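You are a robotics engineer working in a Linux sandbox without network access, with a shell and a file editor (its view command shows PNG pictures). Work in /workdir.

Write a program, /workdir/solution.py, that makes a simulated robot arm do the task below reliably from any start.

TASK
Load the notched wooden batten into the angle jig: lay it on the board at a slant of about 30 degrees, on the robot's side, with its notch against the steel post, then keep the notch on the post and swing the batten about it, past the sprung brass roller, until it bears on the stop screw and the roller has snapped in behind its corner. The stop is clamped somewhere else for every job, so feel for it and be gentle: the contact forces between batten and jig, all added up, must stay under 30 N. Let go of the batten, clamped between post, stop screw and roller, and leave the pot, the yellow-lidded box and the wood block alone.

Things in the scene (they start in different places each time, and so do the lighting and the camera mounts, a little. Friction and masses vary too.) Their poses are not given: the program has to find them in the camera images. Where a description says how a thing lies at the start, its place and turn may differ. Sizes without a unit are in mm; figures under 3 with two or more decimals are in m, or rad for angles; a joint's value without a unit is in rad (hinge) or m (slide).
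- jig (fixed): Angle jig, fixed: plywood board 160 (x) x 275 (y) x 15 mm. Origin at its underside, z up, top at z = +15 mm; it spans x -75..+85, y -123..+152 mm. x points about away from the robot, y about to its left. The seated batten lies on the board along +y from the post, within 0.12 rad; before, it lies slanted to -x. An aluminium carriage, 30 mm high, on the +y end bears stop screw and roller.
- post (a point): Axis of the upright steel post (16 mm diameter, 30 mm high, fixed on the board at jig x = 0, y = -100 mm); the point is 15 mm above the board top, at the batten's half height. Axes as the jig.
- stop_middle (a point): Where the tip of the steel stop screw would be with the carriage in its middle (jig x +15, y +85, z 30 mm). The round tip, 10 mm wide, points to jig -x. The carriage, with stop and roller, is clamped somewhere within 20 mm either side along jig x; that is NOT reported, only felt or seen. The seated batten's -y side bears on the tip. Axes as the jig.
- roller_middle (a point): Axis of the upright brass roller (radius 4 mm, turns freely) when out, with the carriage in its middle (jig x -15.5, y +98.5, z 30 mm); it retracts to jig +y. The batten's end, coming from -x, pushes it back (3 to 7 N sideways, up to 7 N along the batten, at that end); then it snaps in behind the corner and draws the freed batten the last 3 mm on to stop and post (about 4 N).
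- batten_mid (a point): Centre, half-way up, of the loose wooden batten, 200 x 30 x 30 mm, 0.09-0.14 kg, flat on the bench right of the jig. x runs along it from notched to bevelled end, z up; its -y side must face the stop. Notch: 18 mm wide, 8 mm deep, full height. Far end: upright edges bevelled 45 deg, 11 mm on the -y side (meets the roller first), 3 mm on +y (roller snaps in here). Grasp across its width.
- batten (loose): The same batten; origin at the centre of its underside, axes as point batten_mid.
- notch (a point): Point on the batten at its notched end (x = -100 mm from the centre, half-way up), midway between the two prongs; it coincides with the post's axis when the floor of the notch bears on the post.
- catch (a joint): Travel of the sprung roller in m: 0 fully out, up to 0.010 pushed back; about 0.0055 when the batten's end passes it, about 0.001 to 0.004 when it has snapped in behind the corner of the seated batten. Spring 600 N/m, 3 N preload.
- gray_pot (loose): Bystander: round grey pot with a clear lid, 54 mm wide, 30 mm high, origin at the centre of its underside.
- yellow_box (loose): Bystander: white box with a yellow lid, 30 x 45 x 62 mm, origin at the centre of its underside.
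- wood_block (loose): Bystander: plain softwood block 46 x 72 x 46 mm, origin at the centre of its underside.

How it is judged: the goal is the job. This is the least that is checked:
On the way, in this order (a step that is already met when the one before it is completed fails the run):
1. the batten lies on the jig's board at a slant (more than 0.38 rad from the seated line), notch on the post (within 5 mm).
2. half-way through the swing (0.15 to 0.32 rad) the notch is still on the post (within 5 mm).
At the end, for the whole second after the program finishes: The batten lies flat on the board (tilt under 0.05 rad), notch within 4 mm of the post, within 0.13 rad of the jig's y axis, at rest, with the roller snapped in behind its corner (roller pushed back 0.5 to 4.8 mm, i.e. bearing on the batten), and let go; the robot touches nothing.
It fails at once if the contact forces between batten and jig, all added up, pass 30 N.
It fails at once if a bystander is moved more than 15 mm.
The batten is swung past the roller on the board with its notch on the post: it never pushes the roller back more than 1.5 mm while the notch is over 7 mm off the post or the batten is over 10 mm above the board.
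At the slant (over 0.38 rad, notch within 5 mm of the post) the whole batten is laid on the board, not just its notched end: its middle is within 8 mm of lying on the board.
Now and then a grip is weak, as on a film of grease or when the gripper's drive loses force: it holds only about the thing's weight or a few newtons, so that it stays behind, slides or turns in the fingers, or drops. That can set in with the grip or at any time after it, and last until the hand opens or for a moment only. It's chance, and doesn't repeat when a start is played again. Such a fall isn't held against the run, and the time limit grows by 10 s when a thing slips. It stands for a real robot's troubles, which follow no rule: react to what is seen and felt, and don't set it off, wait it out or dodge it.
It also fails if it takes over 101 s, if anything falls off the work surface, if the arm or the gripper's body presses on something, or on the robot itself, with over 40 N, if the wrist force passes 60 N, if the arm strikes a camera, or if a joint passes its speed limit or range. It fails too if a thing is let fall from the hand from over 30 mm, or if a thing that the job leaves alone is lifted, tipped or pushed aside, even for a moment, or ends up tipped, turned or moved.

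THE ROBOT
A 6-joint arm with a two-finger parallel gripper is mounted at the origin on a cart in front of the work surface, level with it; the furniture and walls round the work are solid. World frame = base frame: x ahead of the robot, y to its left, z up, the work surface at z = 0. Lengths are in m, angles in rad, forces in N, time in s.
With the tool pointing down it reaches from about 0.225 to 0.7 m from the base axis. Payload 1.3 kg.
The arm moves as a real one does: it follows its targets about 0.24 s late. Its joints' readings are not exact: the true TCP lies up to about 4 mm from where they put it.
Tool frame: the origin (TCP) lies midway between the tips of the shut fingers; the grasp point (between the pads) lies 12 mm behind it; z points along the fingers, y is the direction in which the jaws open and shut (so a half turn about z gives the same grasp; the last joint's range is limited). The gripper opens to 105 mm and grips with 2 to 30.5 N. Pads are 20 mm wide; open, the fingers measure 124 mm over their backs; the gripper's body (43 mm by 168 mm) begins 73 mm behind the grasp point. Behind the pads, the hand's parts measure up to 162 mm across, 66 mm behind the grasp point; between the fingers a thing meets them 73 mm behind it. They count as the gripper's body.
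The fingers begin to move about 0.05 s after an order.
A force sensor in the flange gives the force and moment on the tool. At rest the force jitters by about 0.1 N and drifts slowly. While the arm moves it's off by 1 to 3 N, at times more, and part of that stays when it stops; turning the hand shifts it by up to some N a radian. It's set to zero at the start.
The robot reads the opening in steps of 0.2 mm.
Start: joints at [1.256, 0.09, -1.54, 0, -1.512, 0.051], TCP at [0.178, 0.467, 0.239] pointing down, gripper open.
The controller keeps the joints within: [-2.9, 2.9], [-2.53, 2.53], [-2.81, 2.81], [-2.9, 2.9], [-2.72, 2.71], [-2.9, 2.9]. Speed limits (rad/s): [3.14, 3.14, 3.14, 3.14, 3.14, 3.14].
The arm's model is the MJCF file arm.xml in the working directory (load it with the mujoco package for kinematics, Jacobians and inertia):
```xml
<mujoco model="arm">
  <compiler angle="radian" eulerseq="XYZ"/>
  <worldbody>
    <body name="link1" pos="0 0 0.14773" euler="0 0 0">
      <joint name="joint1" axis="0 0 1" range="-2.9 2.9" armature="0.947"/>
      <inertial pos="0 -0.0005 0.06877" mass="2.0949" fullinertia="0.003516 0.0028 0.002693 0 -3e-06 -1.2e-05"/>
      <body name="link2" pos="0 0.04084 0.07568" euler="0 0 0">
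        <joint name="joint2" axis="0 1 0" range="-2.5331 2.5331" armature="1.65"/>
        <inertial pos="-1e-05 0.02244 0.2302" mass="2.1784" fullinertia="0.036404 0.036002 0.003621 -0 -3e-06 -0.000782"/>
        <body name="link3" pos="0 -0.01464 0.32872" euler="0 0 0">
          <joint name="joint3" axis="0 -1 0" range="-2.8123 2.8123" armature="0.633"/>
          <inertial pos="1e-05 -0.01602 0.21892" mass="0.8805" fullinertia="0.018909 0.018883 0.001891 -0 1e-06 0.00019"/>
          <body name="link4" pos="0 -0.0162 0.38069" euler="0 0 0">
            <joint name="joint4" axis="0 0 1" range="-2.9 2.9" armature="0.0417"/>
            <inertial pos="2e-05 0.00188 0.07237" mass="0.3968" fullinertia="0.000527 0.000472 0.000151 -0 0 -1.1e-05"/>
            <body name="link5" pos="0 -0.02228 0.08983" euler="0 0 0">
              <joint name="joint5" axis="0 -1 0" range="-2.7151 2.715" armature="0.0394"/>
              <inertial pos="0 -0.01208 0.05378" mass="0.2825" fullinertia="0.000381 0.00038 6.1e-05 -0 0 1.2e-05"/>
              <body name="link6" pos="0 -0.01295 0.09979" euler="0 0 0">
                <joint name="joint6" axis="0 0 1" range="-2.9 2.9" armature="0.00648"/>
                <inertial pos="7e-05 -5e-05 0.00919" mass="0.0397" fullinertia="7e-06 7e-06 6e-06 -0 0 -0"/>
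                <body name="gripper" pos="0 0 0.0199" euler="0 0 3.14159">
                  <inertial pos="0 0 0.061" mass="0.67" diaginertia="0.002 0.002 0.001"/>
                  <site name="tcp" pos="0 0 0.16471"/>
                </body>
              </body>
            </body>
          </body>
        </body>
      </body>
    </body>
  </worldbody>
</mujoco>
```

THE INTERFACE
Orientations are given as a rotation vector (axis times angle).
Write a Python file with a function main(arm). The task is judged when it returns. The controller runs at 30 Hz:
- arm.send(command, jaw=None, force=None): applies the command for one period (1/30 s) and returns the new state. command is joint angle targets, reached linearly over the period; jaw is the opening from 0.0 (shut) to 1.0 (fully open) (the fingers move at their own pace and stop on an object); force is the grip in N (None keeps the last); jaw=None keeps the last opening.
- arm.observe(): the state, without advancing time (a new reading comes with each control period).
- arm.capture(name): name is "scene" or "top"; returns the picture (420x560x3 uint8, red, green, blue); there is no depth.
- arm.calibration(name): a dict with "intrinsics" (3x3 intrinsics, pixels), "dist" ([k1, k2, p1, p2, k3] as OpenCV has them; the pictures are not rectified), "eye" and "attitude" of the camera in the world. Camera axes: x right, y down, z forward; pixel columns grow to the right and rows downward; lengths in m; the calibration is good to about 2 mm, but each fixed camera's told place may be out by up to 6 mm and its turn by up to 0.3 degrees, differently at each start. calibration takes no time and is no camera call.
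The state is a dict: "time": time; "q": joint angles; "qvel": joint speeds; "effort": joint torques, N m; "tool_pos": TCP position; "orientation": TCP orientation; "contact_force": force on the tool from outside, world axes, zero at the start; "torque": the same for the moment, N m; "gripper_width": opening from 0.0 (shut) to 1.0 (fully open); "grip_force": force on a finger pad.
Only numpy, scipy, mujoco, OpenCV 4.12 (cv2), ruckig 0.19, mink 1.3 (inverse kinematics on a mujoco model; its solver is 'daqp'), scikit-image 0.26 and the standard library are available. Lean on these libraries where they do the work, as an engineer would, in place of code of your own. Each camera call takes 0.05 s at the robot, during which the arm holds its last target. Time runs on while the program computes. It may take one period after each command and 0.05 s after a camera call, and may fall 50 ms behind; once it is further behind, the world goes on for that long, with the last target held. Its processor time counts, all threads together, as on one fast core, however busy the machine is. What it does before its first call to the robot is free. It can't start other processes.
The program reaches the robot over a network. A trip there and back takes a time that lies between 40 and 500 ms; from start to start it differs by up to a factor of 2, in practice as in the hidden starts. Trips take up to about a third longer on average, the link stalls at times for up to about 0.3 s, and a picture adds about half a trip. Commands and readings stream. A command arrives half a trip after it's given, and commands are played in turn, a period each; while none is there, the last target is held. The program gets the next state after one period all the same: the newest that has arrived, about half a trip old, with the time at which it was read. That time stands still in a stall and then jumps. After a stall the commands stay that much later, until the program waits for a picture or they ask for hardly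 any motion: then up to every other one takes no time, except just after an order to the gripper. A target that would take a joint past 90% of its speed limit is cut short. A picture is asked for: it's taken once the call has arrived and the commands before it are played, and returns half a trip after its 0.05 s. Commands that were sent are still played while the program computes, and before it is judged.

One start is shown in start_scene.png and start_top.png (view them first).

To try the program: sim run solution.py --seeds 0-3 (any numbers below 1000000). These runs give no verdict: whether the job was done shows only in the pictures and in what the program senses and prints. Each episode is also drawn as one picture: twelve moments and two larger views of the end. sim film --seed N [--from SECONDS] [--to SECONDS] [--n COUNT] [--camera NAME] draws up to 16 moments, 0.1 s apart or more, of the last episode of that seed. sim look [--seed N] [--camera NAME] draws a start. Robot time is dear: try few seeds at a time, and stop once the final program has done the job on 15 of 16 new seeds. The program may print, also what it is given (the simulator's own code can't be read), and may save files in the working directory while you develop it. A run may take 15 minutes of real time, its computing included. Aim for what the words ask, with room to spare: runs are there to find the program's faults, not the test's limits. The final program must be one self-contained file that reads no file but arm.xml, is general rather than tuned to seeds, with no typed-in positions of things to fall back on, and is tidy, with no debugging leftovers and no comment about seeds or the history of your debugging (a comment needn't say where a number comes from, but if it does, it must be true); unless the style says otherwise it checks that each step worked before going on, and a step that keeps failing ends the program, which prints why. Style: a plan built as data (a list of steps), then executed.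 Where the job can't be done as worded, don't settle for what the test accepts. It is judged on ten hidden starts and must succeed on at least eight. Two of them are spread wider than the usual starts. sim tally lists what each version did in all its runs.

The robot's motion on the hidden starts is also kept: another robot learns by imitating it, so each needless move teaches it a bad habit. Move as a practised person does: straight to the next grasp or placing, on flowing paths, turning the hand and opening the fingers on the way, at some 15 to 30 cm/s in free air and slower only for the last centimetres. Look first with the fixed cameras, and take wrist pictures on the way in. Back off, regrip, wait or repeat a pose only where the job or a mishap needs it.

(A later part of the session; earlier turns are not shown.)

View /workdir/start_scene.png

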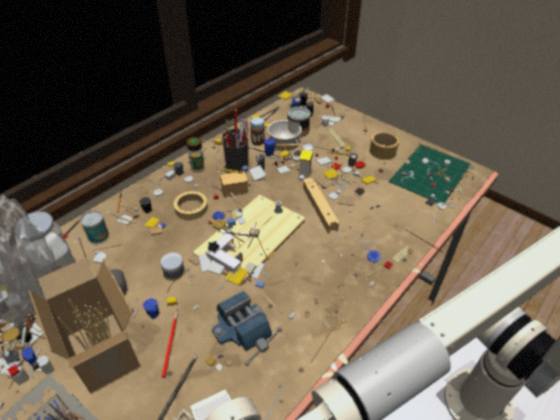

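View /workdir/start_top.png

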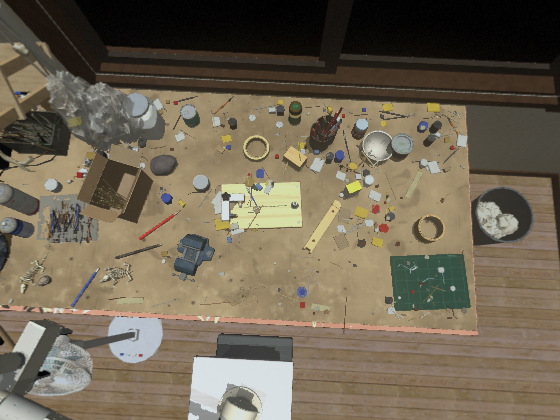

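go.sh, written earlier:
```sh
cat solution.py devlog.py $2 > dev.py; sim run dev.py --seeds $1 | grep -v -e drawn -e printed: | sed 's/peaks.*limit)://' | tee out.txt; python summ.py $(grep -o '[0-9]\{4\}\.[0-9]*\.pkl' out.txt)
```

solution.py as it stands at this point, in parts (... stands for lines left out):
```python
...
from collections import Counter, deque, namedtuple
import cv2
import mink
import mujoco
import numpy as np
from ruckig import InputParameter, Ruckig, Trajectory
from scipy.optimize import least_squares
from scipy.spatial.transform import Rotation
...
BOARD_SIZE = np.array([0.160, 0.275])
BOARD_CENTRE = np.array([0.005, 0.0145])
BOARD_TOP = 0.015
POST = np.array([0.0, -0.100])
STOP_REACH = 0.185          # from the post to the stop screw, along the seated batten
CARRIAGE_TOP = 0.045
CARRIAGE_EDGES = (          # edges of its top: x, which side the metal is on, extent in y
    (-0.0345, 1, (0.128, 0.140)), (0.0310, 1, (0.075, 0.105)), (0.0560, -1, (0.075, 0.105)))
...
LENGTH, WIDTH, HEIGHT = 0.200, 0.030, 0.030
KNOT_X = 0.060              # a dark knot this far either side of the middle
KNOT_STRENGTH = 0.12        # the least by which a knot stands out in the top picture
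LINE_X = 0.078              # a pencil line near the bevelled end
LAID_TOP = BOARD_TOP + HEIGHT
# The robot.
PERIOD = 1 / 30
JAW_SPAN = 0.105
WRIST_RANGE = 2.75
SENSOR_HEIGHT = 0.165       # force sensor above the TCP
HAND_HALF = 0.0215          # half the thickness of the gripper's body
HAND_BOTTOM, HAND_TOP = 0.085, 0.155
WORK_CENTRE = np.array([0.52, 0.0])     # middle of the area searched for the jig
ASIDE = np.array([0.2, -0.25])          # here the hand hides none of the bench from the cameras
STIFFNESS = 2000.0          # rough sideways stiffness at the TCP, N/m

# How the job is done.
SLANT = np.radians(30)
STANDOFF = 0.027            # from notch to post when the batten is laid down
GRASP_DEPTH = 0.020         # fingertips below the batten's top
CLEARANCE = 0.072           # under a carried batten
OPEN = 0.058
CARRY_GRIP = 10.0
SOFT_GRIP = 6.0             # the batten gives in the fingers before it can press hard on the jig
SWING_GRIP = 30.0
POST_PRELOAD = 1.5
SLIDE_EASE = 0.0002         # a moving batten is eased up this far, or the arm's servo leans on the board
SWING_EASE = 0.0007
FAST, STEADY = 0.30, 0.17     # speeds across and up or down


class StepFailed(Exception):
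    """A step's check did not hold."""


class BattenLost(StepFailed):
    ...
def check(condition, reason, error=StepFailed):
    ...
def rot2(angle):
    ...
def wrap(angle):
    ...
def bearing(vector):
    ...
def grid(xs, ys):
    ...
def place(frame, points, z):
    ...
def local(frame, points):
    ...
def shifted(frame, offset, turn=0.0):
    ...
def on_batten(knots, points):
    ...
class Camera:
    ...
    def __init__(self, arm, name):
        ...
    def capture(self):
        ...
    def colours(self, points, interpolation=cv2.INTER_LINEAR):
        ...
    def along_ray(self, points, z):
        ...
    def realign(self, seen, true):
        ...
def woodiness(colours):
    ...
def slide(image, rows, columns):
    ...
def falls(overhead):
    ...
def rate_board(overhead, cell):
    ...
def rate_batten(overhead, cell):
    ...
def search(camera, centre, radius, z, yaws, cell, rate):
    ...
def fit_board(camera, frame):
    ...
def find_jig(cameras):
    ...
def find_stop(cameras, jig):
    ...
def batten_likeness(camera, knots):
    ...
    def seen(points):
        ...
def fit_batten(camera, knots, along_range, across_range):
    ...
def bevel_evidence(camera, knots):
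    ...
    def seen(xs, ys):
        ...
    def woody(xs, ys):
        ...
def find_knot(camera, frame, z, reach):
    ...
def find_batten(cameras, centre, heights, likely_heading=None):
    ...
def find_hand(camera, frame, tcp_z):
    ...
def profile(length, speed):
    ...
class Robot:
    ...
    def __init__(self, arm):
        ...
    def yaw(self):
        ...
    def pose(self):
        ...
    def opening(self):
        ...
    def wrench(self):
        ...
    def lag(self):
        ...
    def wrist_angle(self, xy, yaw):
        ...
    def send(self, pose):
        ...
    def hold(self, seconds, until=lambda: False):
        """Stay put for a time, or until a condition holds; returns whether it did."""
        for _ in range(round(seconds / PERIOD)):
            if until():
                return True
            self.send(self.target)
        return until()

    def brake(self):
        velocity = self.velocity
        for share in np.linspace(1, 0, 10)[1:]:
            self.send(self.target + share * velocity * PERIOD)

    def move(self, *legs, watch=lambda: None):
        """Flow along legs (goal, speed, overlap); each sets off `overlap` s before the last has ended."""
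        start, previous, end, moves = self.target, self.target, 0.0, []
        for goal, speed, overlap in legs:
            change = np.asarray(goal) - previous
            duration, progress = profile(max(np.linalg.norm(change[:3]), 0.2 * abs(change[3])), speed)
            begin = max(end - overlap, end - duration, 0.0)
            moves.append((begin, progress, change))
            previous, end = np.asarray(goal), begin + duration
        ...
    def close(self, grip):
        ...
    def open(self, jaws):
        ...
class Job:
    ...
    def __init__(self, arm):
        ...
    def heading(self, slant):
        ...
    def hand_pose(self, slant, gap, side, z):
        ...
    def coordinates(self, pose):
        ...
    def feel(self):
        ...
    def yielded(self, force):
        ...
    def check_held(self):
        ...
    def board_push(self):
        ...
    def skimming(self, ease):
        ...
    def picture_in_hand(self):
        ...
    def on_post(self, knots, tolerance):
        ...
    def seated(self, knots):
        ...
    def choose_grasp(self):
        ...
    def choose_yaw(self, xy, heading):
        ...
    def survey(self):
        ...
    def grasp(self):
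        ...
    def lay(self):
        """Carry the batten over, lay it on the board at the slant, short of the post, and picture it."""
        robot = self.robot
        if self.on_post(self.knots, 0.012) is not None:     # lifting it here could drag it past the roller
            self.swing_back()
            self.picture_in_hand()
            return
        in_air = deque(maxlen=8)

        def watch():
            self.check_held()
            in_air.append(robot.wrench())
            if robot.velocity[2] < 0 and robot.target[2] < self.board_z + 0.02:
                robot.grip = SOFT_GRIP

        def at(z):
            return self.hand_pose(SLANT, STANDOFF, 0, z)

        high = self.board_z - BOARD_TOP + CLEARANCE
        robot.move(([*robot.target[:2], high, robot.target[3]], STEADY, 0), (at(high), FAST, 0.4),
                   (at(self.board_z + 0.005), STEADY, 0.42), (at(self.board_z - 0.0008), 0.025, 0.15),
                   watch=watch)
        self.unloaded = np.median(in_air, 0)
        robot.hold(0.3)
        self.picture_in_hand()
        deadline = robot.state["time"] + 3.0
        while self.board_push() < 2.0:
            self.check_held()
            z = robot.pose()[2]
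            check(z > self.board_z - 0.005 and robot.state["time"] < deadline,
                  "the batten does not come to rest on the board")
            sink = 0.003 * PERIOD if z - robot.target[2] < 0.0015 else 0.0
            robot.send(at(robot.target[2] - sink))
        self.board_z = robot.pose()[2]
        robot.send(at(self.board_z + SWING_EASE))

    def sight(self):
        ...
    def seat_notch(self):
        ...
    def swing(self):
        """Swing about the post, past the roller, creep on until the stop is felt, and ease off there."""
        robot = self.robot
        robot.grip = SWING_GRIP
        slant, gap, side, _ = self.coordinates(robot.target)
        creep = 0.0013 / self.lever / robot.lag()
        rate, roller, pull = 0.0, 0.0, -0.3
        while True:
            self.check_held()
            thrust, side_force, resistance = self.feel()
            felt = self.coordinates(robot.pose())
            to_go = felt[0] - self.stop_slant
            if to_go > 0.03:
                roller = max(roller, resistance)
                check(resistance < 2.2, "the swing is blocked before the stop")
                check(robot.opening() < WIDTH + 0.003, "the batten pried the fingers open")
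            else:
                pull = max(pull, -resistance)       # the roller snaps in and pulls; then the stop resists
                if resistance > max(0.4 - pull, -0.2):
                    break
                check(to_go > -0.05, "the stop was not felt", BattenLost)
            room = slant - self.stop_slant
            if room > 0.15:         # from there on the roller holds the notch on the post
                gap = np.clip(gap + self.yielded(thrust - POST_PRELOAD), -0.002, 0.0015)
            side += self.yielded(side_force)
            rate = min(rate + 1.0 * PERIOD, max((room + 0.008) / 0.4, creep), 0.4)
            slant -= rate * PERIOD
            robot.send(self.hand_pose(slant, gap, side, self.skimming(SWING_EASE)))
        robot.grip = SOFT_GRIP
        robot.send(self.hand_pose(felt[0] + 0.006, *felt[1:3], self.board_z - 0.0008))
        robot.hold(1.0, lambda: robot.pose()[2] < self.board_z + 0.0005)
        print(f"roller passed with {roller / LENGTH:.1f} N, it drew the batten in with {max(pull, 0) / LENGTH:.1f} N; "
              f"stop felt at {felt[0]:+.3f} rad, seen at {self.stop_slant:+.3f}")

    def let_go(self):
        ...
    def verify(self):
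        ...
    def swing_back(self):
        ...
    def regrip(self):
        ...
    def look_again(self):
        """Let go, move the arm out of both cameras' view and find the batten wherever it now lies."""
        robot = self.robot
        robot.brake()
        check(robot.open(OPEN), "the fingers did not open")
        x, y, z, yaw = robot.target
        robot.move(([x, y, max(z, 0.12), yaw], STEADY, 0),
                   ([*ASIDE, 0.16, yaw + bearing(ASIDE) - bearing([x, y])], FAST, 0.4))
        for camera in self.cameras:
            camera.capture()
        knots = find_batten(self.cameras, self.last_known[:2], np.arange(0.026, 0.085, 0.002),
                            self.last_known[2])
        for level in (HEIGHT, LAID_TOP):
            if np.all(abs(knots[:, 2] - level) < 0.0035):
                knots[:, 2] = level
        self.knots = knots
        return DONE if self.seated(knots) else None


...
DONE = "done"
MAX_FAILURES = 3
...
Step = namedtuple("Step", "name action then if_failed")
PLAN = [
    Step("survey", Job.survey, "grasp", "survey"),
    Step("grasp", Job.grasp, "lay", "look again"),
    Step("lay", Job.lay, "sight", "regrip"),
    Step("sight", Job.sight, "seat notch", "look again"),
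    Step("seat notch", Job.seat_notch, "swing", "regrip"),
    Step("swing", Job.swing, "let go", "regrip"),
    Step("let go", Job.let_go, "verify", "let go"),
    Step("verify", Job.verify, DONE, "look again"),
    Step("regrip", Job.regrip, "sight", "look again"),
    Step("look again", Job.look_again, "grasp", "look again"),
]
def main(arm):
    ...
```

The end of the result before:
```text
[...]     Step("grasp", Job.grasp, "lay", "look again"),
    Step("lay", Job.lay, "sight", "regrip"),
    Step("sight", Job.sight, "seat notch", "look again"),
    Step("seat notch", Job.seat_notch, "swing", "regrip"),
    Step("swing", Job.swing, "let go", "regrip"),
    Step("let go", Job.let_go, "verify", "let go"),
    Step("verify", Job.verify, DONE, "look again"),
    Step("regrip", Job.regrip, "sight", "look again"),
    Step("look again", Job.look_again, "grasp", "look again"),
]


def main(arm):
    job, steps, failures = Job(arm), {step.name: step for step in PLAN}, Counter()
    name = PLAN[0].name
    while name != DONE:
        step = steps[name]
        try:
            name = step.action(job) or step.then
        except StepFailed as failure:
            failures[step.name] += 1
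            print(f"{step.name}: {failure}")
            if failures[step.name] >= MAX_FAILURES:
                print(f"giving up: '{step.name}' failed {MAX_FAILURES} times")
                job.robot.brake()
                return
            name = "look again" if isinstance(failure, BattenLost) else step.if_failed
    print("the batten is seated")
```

```bash
cd /workdir; python - <<'E'
exec(open('ed.py').read())
rep('''        print(f"roller passed with {roller / LENGTH:.1f} N, it drew the batten in with {max(pull, 0) / LENGTH:.1f} N; "
''','''        print(f"roller resisted with {roller / LENGTH:.1f} N and pulled with {max(pull, 0) / LENGTH:.1f} N; "
''')
rep("if np.all(abs(knots[:, 2] - level) < 0.0035):","if np.ptp(knots[:, 2]) < 0.005 and abs(knots[:, 2].mean() - level) < 0.006:")
rep("FAST, STEADY = 0.30, 0.17     #","FAST, STEADY = 0.30, 0.17   #")
between("WORK_CENTRE =","STIFFNESS =","")
rep("# How the job is done.\n","""# How the job is done.
WORK_CENTRE = np.array([0.52, 0.0])     # middle of the area searched for the jig
ASIDE = np.array([0.2, -0.25])          # where the hand waits, out of the cameras' way, after a mishap
""")
save()
E
bash go.sh 50-53; bash go.sh 54-57 inj_drop.py
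```

```text
seed 50: ran (19.06 s, 0.33 s of it while the program computed)
   {'wrist_N': 9.49, 'joint_speed': 0.41}
    roller resisted with 3.0 N and pulled with 1.3 N; stop felt at +0.053 rad, seen at +0.054
    the batten is seated
    log data/r_1799219139.798.pkl
seed 51: ran (17.64 s, 0.32 s of it while the program computed)
   {'wrist_N': 7.72, 'joint_speed': 0.61}
    roller resisted with 5.4 N and pulled with 3.4 N; stop felt at -0.066 rad, seen at -0.068
    the batten is seated
    log data/r_1799219138.096.pkl
seed 52: ran (17.95 s, 0.33 s of it while the program computed)
   {'wrist_N': 8.81, 'joint_speed': 0.63}
    roller resisted with 4.7 N and pulled with 2.0 N; stop felt at -0.014 rad, seen at -0.016
    the batten is seated
    log data/r_1799219138.768.pkl
seed 53: ran (17.83 s, 0.33 s of it while the program computed)
   {'wrist_N': 8.11, 'joint_speed': 0.58}
    roller resisted with 3.3 N and pulled with 0.9 N; stop felt at +0.076 rad, seen at +0.084
    the batten is seated
    log data/r_1799219138.317.pkl
4 run
9139.798.pkl lag 0.35 {'post': 15, 'roller': 15, 'stop': 23, 'rest': 22} {'dz': -0.1, 'gap': -0.0, 'side': -0.0, 'hmax': 1.9, 'gmax': 0.0, 'minh': 0.1, 'endh': 0.3}
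9138.096.pkl lag 0.37 {'post': 12, 'roller': 20, 'stop': 14, 'rest': 14} {'dz': -0.2, 'gap': -0.0, 'side': -0.1, 'hmax': 2.4, 'gmax': 0.6, 'minh': 0.1, 'endh': 0.5}
9138.768.pkl lag 0.34 {'post': 14, 'roller': 20, 'stop': 17, 'rest': 17} {'dz': -0.4, 'gap': -0.0, 'side': -0.1, 'hmax': 2.1, 'gmax': 0.8, 'minh': 0.0, 'endh': 0.7}
9138.317.pkl lag 0.55 {'post': 13, 'roller': 14, 'stop': 17, 'rest': 17} {'dz': -0.2, 'gap': -0.0, 'side': -0.0, 'hmax': 1.8, 'gmax': 0.6, 'minh': 0.1, 'endh': 0.7}
seed 54: ran (23.65 s, 0.66 s of it while the program computed)
   {'wrist_N': 11.9, 'joint_speed': 0.51}
    INJECT drop at 25 [ 0.3963 -0.3574  0.0536]
    lay: the batten slipped out of the fingers
    roller resisted with 2.9 N and pulled with 0.6 N; stop felt at +0.076 rad, seen at +0.081
    the batten is seated
    log data/r_1799219167.580.pkl
seed 55: ran (26.47 s, 0.62 s of it while the program computed)
   {'wrist_N': 6.92, 'joint_speed': 0.35}
    INJECT drop at 49 [ 0.5115 -0.1823  0.0853]
    lay: the batten slipped out of the fingers
    roller resisted with 4.7 N and pulled with 2.4 N; stop felt at -0.006 rad, seen at -0.014
    the batten is seated
    log data/r_1799219167.858.pkl
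seed 56: ran (16.42 s, 0.33 s of it while the program computed)
   {'wrist_N': 59.1, 'joint_speed': 0.37}
    INJECT drop at 50 [ 0.4689 -0.19    0.0854]
    lay: the batten slipped out of the fingers
    look again: the fingers did not open
    look again: the fingers did not open
    look again: the fingers did not open
    giving up: 'look again' failed 3 times
    log data/r_1799219161.537.pkl
seed 57: ran (25.84 s, 0.64 s of it while the program computed)
   {'wrist_N': 9.15, 'joint_speed': 0.65}
    INJECT drop at 37 [ 0.42   -0.312   0.0786]
    lay: the batten slipped out of the fingers
    roller resisted with 4.3 N and pulled with 2.7 N; stop felt at +0.012 rad, seen at +0.016
    the batten is seated
    log data/r_1799219166.740.pkl
4 run
9167.580.pkl lag 0.33 {'post': 20, 'roller': 17, 'stop': 16, 'rest': 16} {'dz': -0.2, 'gap': -0.0, 'side': 0.0, 'hmax': 2.3, 'gmax': 0.5, 'minh': 0.0, 'endh': 0.5}
9167.858.pkl lag 0.39 {'post': 11, 'roller': 18, 'stop': 16, 'rest': 16} {'dz': 0.1, 'gap': -0.0, 'side': -0.1, 'hmax': 1.8, 'gmax': 0.0, 'minh': 0.1, 'endh': 0.9}
9161.537.pkl lag 0.37 {'post': 84} {'dz': 0.0}
9166.740.pkl lag 0.36 {'post': 15, 'roller': 19, 'stop': 14, 'rest': 18} {'dz': -0.1, 'gap': -0.0, 'side': -0.0, 'hmax': 1.5, 'gmax': 1.6, 'minh': 0.0, 'endh': 0.2}
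```

```bash
cd /workdir; python - <<'E'
import pickle,glob,numpy as np
np.set_printoptions(precision=2,suppress=True,linewidth=200)
d=pickle.load(open(glob.glob(f'data/r_*9161.537*')[0],'rb'))
i=[i for t,i,k in d['notes'] if t=='lay'][0]; print([(t,n-i) for t,n,k in d['notes'] if t!='feel'])
for n in range(i+48,i+140,2):
    q,jw,f,s=d['log'][n]; print('  ',n-i,round(s['time'],2),s['tool_pos']*1e3,round(s['gripper_width']*105,1),round(s['grip_force'],1),s['contact_force'],s['torque'],[x[1:3] for x in d['log'][n:n+2] if x[1] is not None])
E
sim film --seed 56 --from 7 --to 10 --n 12
```

View /workdir/pics/part_0_56.png

```text
[('survey', -140), ('end survey', -140), ('grasp', -140), ('end grasp', 0), ('lay', 0), ('end lay', 70), ('look again', 70), ('end look again', 140), ('look again', 140), ('end look again', 210), ('look again', 210), ('end look again', 280)]
   48 7.0 [ 468.43 -194.71   85.35] 29.9 10.0 [-4.77  0.73 -0.12] [0.03 0.16 0.05] []
   50 7.07 [ 470.36 -176.44   85.37] 29.9 10.0 [-5.17  1.07 -1.59] [0.05 0.15 0.06] [(0.33, None)]
   52 7.13 [ 472.08 -159.94   85.28] 29.9 10.0 [-5.46  2.46 -1.1 ] [0.06 0.15 0.05] []
   54 7.2 [ 473.6  -145.76   84.67] 29.9 10.0 [-4.69  1.72 -0.24] [0.06 0.16 0.05] []
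   56 7.27 [ 475.15 -134.35   83.19] 33.1 0.0 [-6.37  0.73 -0.19] [0.06 0.16 0.05] [(0.0, 6.0)]
   58 7.33 [ 476.33 -125.73   79.97] 34.3 0.0 [-5.2   1.22 -0.1 ] [0.05 0.15 0.04] []
   60 7.4 [ 477.44 -119.86   76.21] 34.6 0.0 [-5.82  1.39 -0.43] [0.04 0.17 0.05] []
   62 7.42 [ 477.77 -118.79   75.05] 34.6 0.0 [-5.92  1.07  0.25] [0.06 0.16 0.05] []
   64 7.42 [ 477.77 -118.79   75.05] 34.6 0.0 [-5.92  1.07  0.25] [0.06 0.16 0.05] []
   66 7.42 [ 477.77 -118.79   75.05] 34.6 0.0 [-5.92  1.07  0.25] [0.06 0.16 0.05] []
   68 7.42 [ 477.77 -118.79   75.05] 34.6 0.0 [-5.92  1.07  0.25] [0.06 0.16 0.05] []
   70 7.72 [ 478.3  -111.96   46.76] 3.4 14.7 [-13.89   4.06  29.05] [0.53 1.74 0.01] []
   72 7.8 [ 479.97 -111.95   46.76] 3.4 16.7 [-15.7    4.27  33.87] [ 0.59  2.01 -0.02] []
   74 7.87 [ 480.99 -111.96   46.74] 3.4 18.3 [-16.49   4.95  36.6 ] [ 0.68  2.18 -0.02] []
   76 7.92 [ 481.72 -111.99   46.74] 3.4 19.5 [-16.69   6.01  39.36] [ 0.75  2.28 -0.02] []
   78 8.0 [ 482.97 -112.05   46.72] 3.4 21.7 [-18.14   6.4   43.63] [ 0.87  2.5  -0.04] [(0.5523809523809524, 6.0)]
   80 8.07 [ 484.03 -112.13   46.71] 3.4 23.5 [-18.95   6.74  47.44] [ 0.95  2.67 -0.03] []
   82 8.13 [ 485.09 -112.21   46.7 ] 3.4 25.2 [-19.86   6.82  50.19] [ 1.04  2.84 -0.04] []
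   84 8.18 [ 485.85 -112.27   46.69] 3.4 26.2 [-20.61   6.92  52.17] [ 1.09  2.93 -0.05] []
   86 8.26 [ 486.85 -112.36   46.68] 3.4 27.6 [-21.29   7.84  55.28] [ 1.15  3.06 -0.05] []
   88 8.33 [ 487.66 -112.44   46.68] 3.4 28.5 [-21.89   7.68  56.64] [ 1.2   3.14 -0.05] []
   90 8.4 [ 490.14 -110.83   46.8 ] 9.6 25.6 [-12.04  17.78  51.16] [ 2.84  1.5  -0.03] []
   92 8.46 [ 493.76 -109.74   47.17] 20.7 22.3 [-3.31 15.36 44.42] [2.28 0.   0.02] []
   94 8.53 [ 495.67 -109.51   47.42] 28.7 21.8 [-2.04 13.6  43.48] [ 1.97 -0.14  0.02] []
   96 8.6 [ 495.93 -109.33   47.41] 29.0 22.4 [-2.87 14.17 44.36] [ 1.98 -0.02 -0.01] []
   98 8.67 [ 495.99 -109.27   47.41] 29.2 22.4 [-2.53 13.56 44.36] [ 1.97 -0.03  0.01] []
   100 8.73 [ 496.01 -109.26   47.41] 29.2 22.4 [-2.58 13.84 44.23] [ 1.97 -0.02 -0.01] []
   102 8.8 [ 496.04 -109.24   47.41] 29.4 22.5 [-2.58 13.91 44.62] [2.   0.01 0.  ] []
   104 8.87 [ 496.06 -109.23   47.41] 29.4 22.5 [-2.96 14.21 44.79] [ 1.99  0.   -0.01] []
   106 8.93 [ 496.07 -109.22   47.41] 29.4 22.5 [-2.4  14.28 44.67] [ 2.   -0.    0.01] []
   108 8.98 [ 496.07 -109.22   47.41] 29.4 22.5 [-2.31 13.77 44.88] [1.99 0.01 0.  ] []
   110 9.06 [ 496.07 -109.22   47.41] 29.4 22.5 [-2.45 14.01 44.59] [ 2.   -0.   -0.01] []
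   112 9.13 [ 496.07 -109.22   47.41] 29.4 22.5 [-2.89 13.84 44.92] [ 1.99 -0.01 -0.  ] []
   114 9.19 [ 496.07 -109.22   47.41] 29.4 22.5 [-2.44 13.81 44.86] [ 1.99 -0.01 -0.  ] []
   116 9.27 [ 496.07 -109.22   47.41] 29.4 22.5 [-2.59 14.08 44.78] [ 2.01 -0.   -0.  ] []
   118 9.33 [ 496.07 -109.22   47.41] 29.4 22.5 [-2.53 13.92 44.7 ] [ 2.   -0.01 -0.  ] []
   120 9.4 [ 496.07 -109.22   47.41] 29.4 22.5 [-2.5  14.17 44.77] [1.99 0.   0.  ] []
   122 9.43 [ 496.07 -109.22   47.41] 29.4 22.5 [-2.53 13.77 44.61] [ 2.   -0.01 -0.  ] []
   124 9.43 [ 496.07 -109.22   47.41] 29.4 22.5 [-2.53 13.77 44.61] [ 2.   -0.01 -0.  ] []
   126 9.58 [ 496.07 -109.22   47.41] 29.4 22.5 [-2.55 14.12 44.98] [ 2.   -0.01 -0.01] []
   128 9.67 [ 496.07 -109.22   47.41] 29.4 22.5 [-2.47 13.9  44.83] [ 2.    0.   -0.01] []
   130 9.72 [ 496.07 -109.22   47.41] 29.4 22.5 [-2.67 13.89 44.94] [ 1.99 -0.02 -0.  ] []
   132 9.8 [ 496.07 -109.22   47.42] 29.4 22.5 [-2.82 13.76 44.81] [ 1.99 -0.01  0.  ] []
   134 9.85 [ 496.07 -109.22   47.41] 29.4 22.5 [-2.52 13.93 44.95] [ 1.99 -0.01 -0.  ] []
   136 9.93 [ 496.07 -109.21   47.41] 29.4 22.5 [-2.67 14.13 44.93] [ 1.99 -0.   -0.  ] []
   138 10.0 [ 496.07 -109.22   47.41] 29.4 22.5 [-2.61 13.66 44.59] [ 1.99 -0.01 -0.01] []
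picture: /workdir/pics/part_1_56.png
```

```text
The path /workdir/pics/part_0_56.png does not exist. Please provide a valid path.
```

```bash
cd /workdir; python - <<'E'
exec(open('ed.py').read())
between("    def brake(self)","    def move(",'''    def brake(self):
        """Come to a stop, at once taking back any descent that has not been read as done."""
        velocity = self.velocity * [1, 1, self.velocity[2] > 0, 1]
        height = self.pose()[2]
        for share in np.linspace(1, 0, 10)[1:]:
            rise = np.clip(height - self.target[2], 0, FAST * PERIOD)
            self.send(self.target + share * velocity * PERIOD + [0, 0, rise, 0])

''')
rep('''                   (at(self.board_z + 0.005), STEADY, 0.42), (at(self.board_z - 0.0008), 0.025, 0.15),
                   watch=watch)
''','''                   (at(self.board_z + GRASP_DEPTH - 0.006), STEADY, 0.42), watch=watch)
        # An empty hand would land on the batten it has dropped, so the rest waits for a reading
        # from so low that the batten can no longer fall out of the fingers.
        robot.hold(1.0, lambda: watch() or robot.pose()[2] < self.board_z + GRASP_DEPTH)
        robot.move((at(self.board_z + 0.003), 0.04, 0), (at(self.board_z - 0.0008), 0.02, 0.15), watch=watch)
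''')
rep("robot.target[2] < self.board_z + 0.02:","robot.target[2] < self.board_z + GRASP_DEPTH:")
save()
E
cat > inj_late.py <<'E'
import random as _r
_rnd=_r.Random(_os.urandom(8)); _h=_rnd.uniform(.001,.036); _st={'n':None}
_osend=_Spy.send
def _isend(s,q,jaw=None,force=None):
    j=_job[0]; r=j.robot
    if any(t=='lay' for t,i,k in s.notes) and _st['n'] is None and r.velocity[2]<0 and r.target[2]<.076-_h:
        _st['n']=len(s.log); print('INJECT drop at target z',round(r.target[2],3),'read',s.log[-1][3]['tool_pos']); jaw=.32
    if _st['n'] is not None and len(s.log)==_st['n']+5 and r.jaws==0: jaw=0.
    return _osend(s,q,jaw,force)
_Spy.send=_isend
E
bash go.sh 56-61 inj_late.py
```

```text
seed 56: ran (26.28 s, 0.64 s of it while the program computed)
   {'wrist_N': 20.14, 'joint_speed': 0.37}
    INJECT drop at target z 0.048 read [ 0.4749 -0.1343  0.083 ]
    lay: the batten slipped out of the fingers
    roller resisted with 4.8 N and pulled with 3.3 N; stop felt at -0.011 rad, seen at -0.014
    the batten is seated
    log data/r_1799219259.307.pkl
seed 57: ran (31.63 s, 0.92 s of it while the program computed)
   {'wrist_N': 9.24, 'joint_speed': 0.64}
    lay: the batten slipped out of the fingers
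    INJECT drop at target z 0.072 read [ 0.3446 -0.2948  0.1139]
    lay: the batten slipped out of the fingers
    roller resisted with 1.7 N and pulled with 2.4 N; stop felt at +0.016 rad, seen at +0.016
    the batten is seated
    log data/r_1799219270.536.pkl
seed 58: ran (27.57 s, 0.63 s of it while the program computed)
   {'wrist_N': 7.77, 'joint_speed': 0.35}
    INJECT drop at target z 0.067 read [ 0.5706 -0.1844  0.0856]
    lay: the batten slipped out of the fingers
    roller resisted with 4.8 N and pulled with 4.6 N; stop felt at -0.094 rad, seen at -0.086
    the batten is seated
    log data/r_1799219263.158.pkl
seed 59: ran (36.09 s, 1.24 s of it while the program computed)
   {'wrist_N': 4.89, 'joint_speed': 0.34}
    INJECT drop at target z 0.047 read [ 0.5974 -0.0134  0.0862]
    lay: the batten slipped out of the fingers
    grasp: the fingers did not close on the batten
    grasp: the fingers did not close on the batten
    grasp: the fingers did not close on the batten
    giving up: 'grasp' failed 3 times
    log data/r_1799219272.513.pkl
seed 60: ran (25.73 s, 0.62 s of it while the program computed)
   {'wrist_N': 19.1, 'joint_speed': 0.5}
    INJECT drop at target z 0.052 read [ 0.4327 -0.1166  0.085 ]
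    lay: the batten slipped out of the fingers
    roller resisted with 5.5 N and pulled with 3.9 N; stop felt at -0.081 rad, seen at -0.084
    the batten is seated
    log data/r_1799219279.158.pkl
seed 61: ran (26.63 s, 0.64 s of it while the program computed)
   {'wrist_N': 13.19, 'joint_speed': 0.44}
    INJECT drop at target z 0.043 read [ 0.5638 -0.1159  0.0829]
    lay: the batten slipped out of the fingers
    roller resisted with 4.1 N and pulled with 2.6 N; stop felt at +0.014 rad, seen at +0.011
    the batten is seated
    log data/r_1799219281.328.pkl
6 run
9259.307.pkl lag 0.36 {'post': 16, 'roller': 20, 'stop': 18, 'rest': 19} {'dz': -0.1, 'gap': -0.0, 'side': -0.0, 'hmax': 2.1, 'gmax': 0.5, 'minh': 0.0, 'endh': 0.1}
9270.536.pkl lag 0.34 {'post': 14, 'roller': 17, 'stop': 18, 'rest': 15} {'dz': -0.1, 'gap': -0.0, 'side': -0.0, 'hmax': 1.6, 'gmax': 0.5, 'minh': 0.1, 'endh': 0.7}
9263.158.pkl lag 0.34 {'post': 12, 'roller': 20, 'stop': 16, 'rest': 14} {'dz': 1.7, 'gap': -0.0, 'side': -0.0, 'hmax': 1.7, 'gmax': 0.5, 'minh': 0.1, 'endh': 0.3}
9272.513.pkl lag 0.35 {'post': 6} {'dz': 0.0}
9279.158.pkl lag 0.37 {'post': 19, 'roller': 18, 'stop': 20, 'rest': 20} {'dz': -0.0, 'gap': -0.0, 'side': 0.0, 'hmax': 2.3, 'gmax': 0.3, 'minh': 0.0, 'endh': 0.4}
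9281.328.pkl lag 0.36 {'post': 14, 'roller': 19, 'stop': 21, 'rest': 20} {'dz': 0.0, 'gap': -0.0, 'side': -0.0, 'hmax': 1.6, 'gmax': 0.1, 'minh': 0.1, 'endh': 0.2}
```

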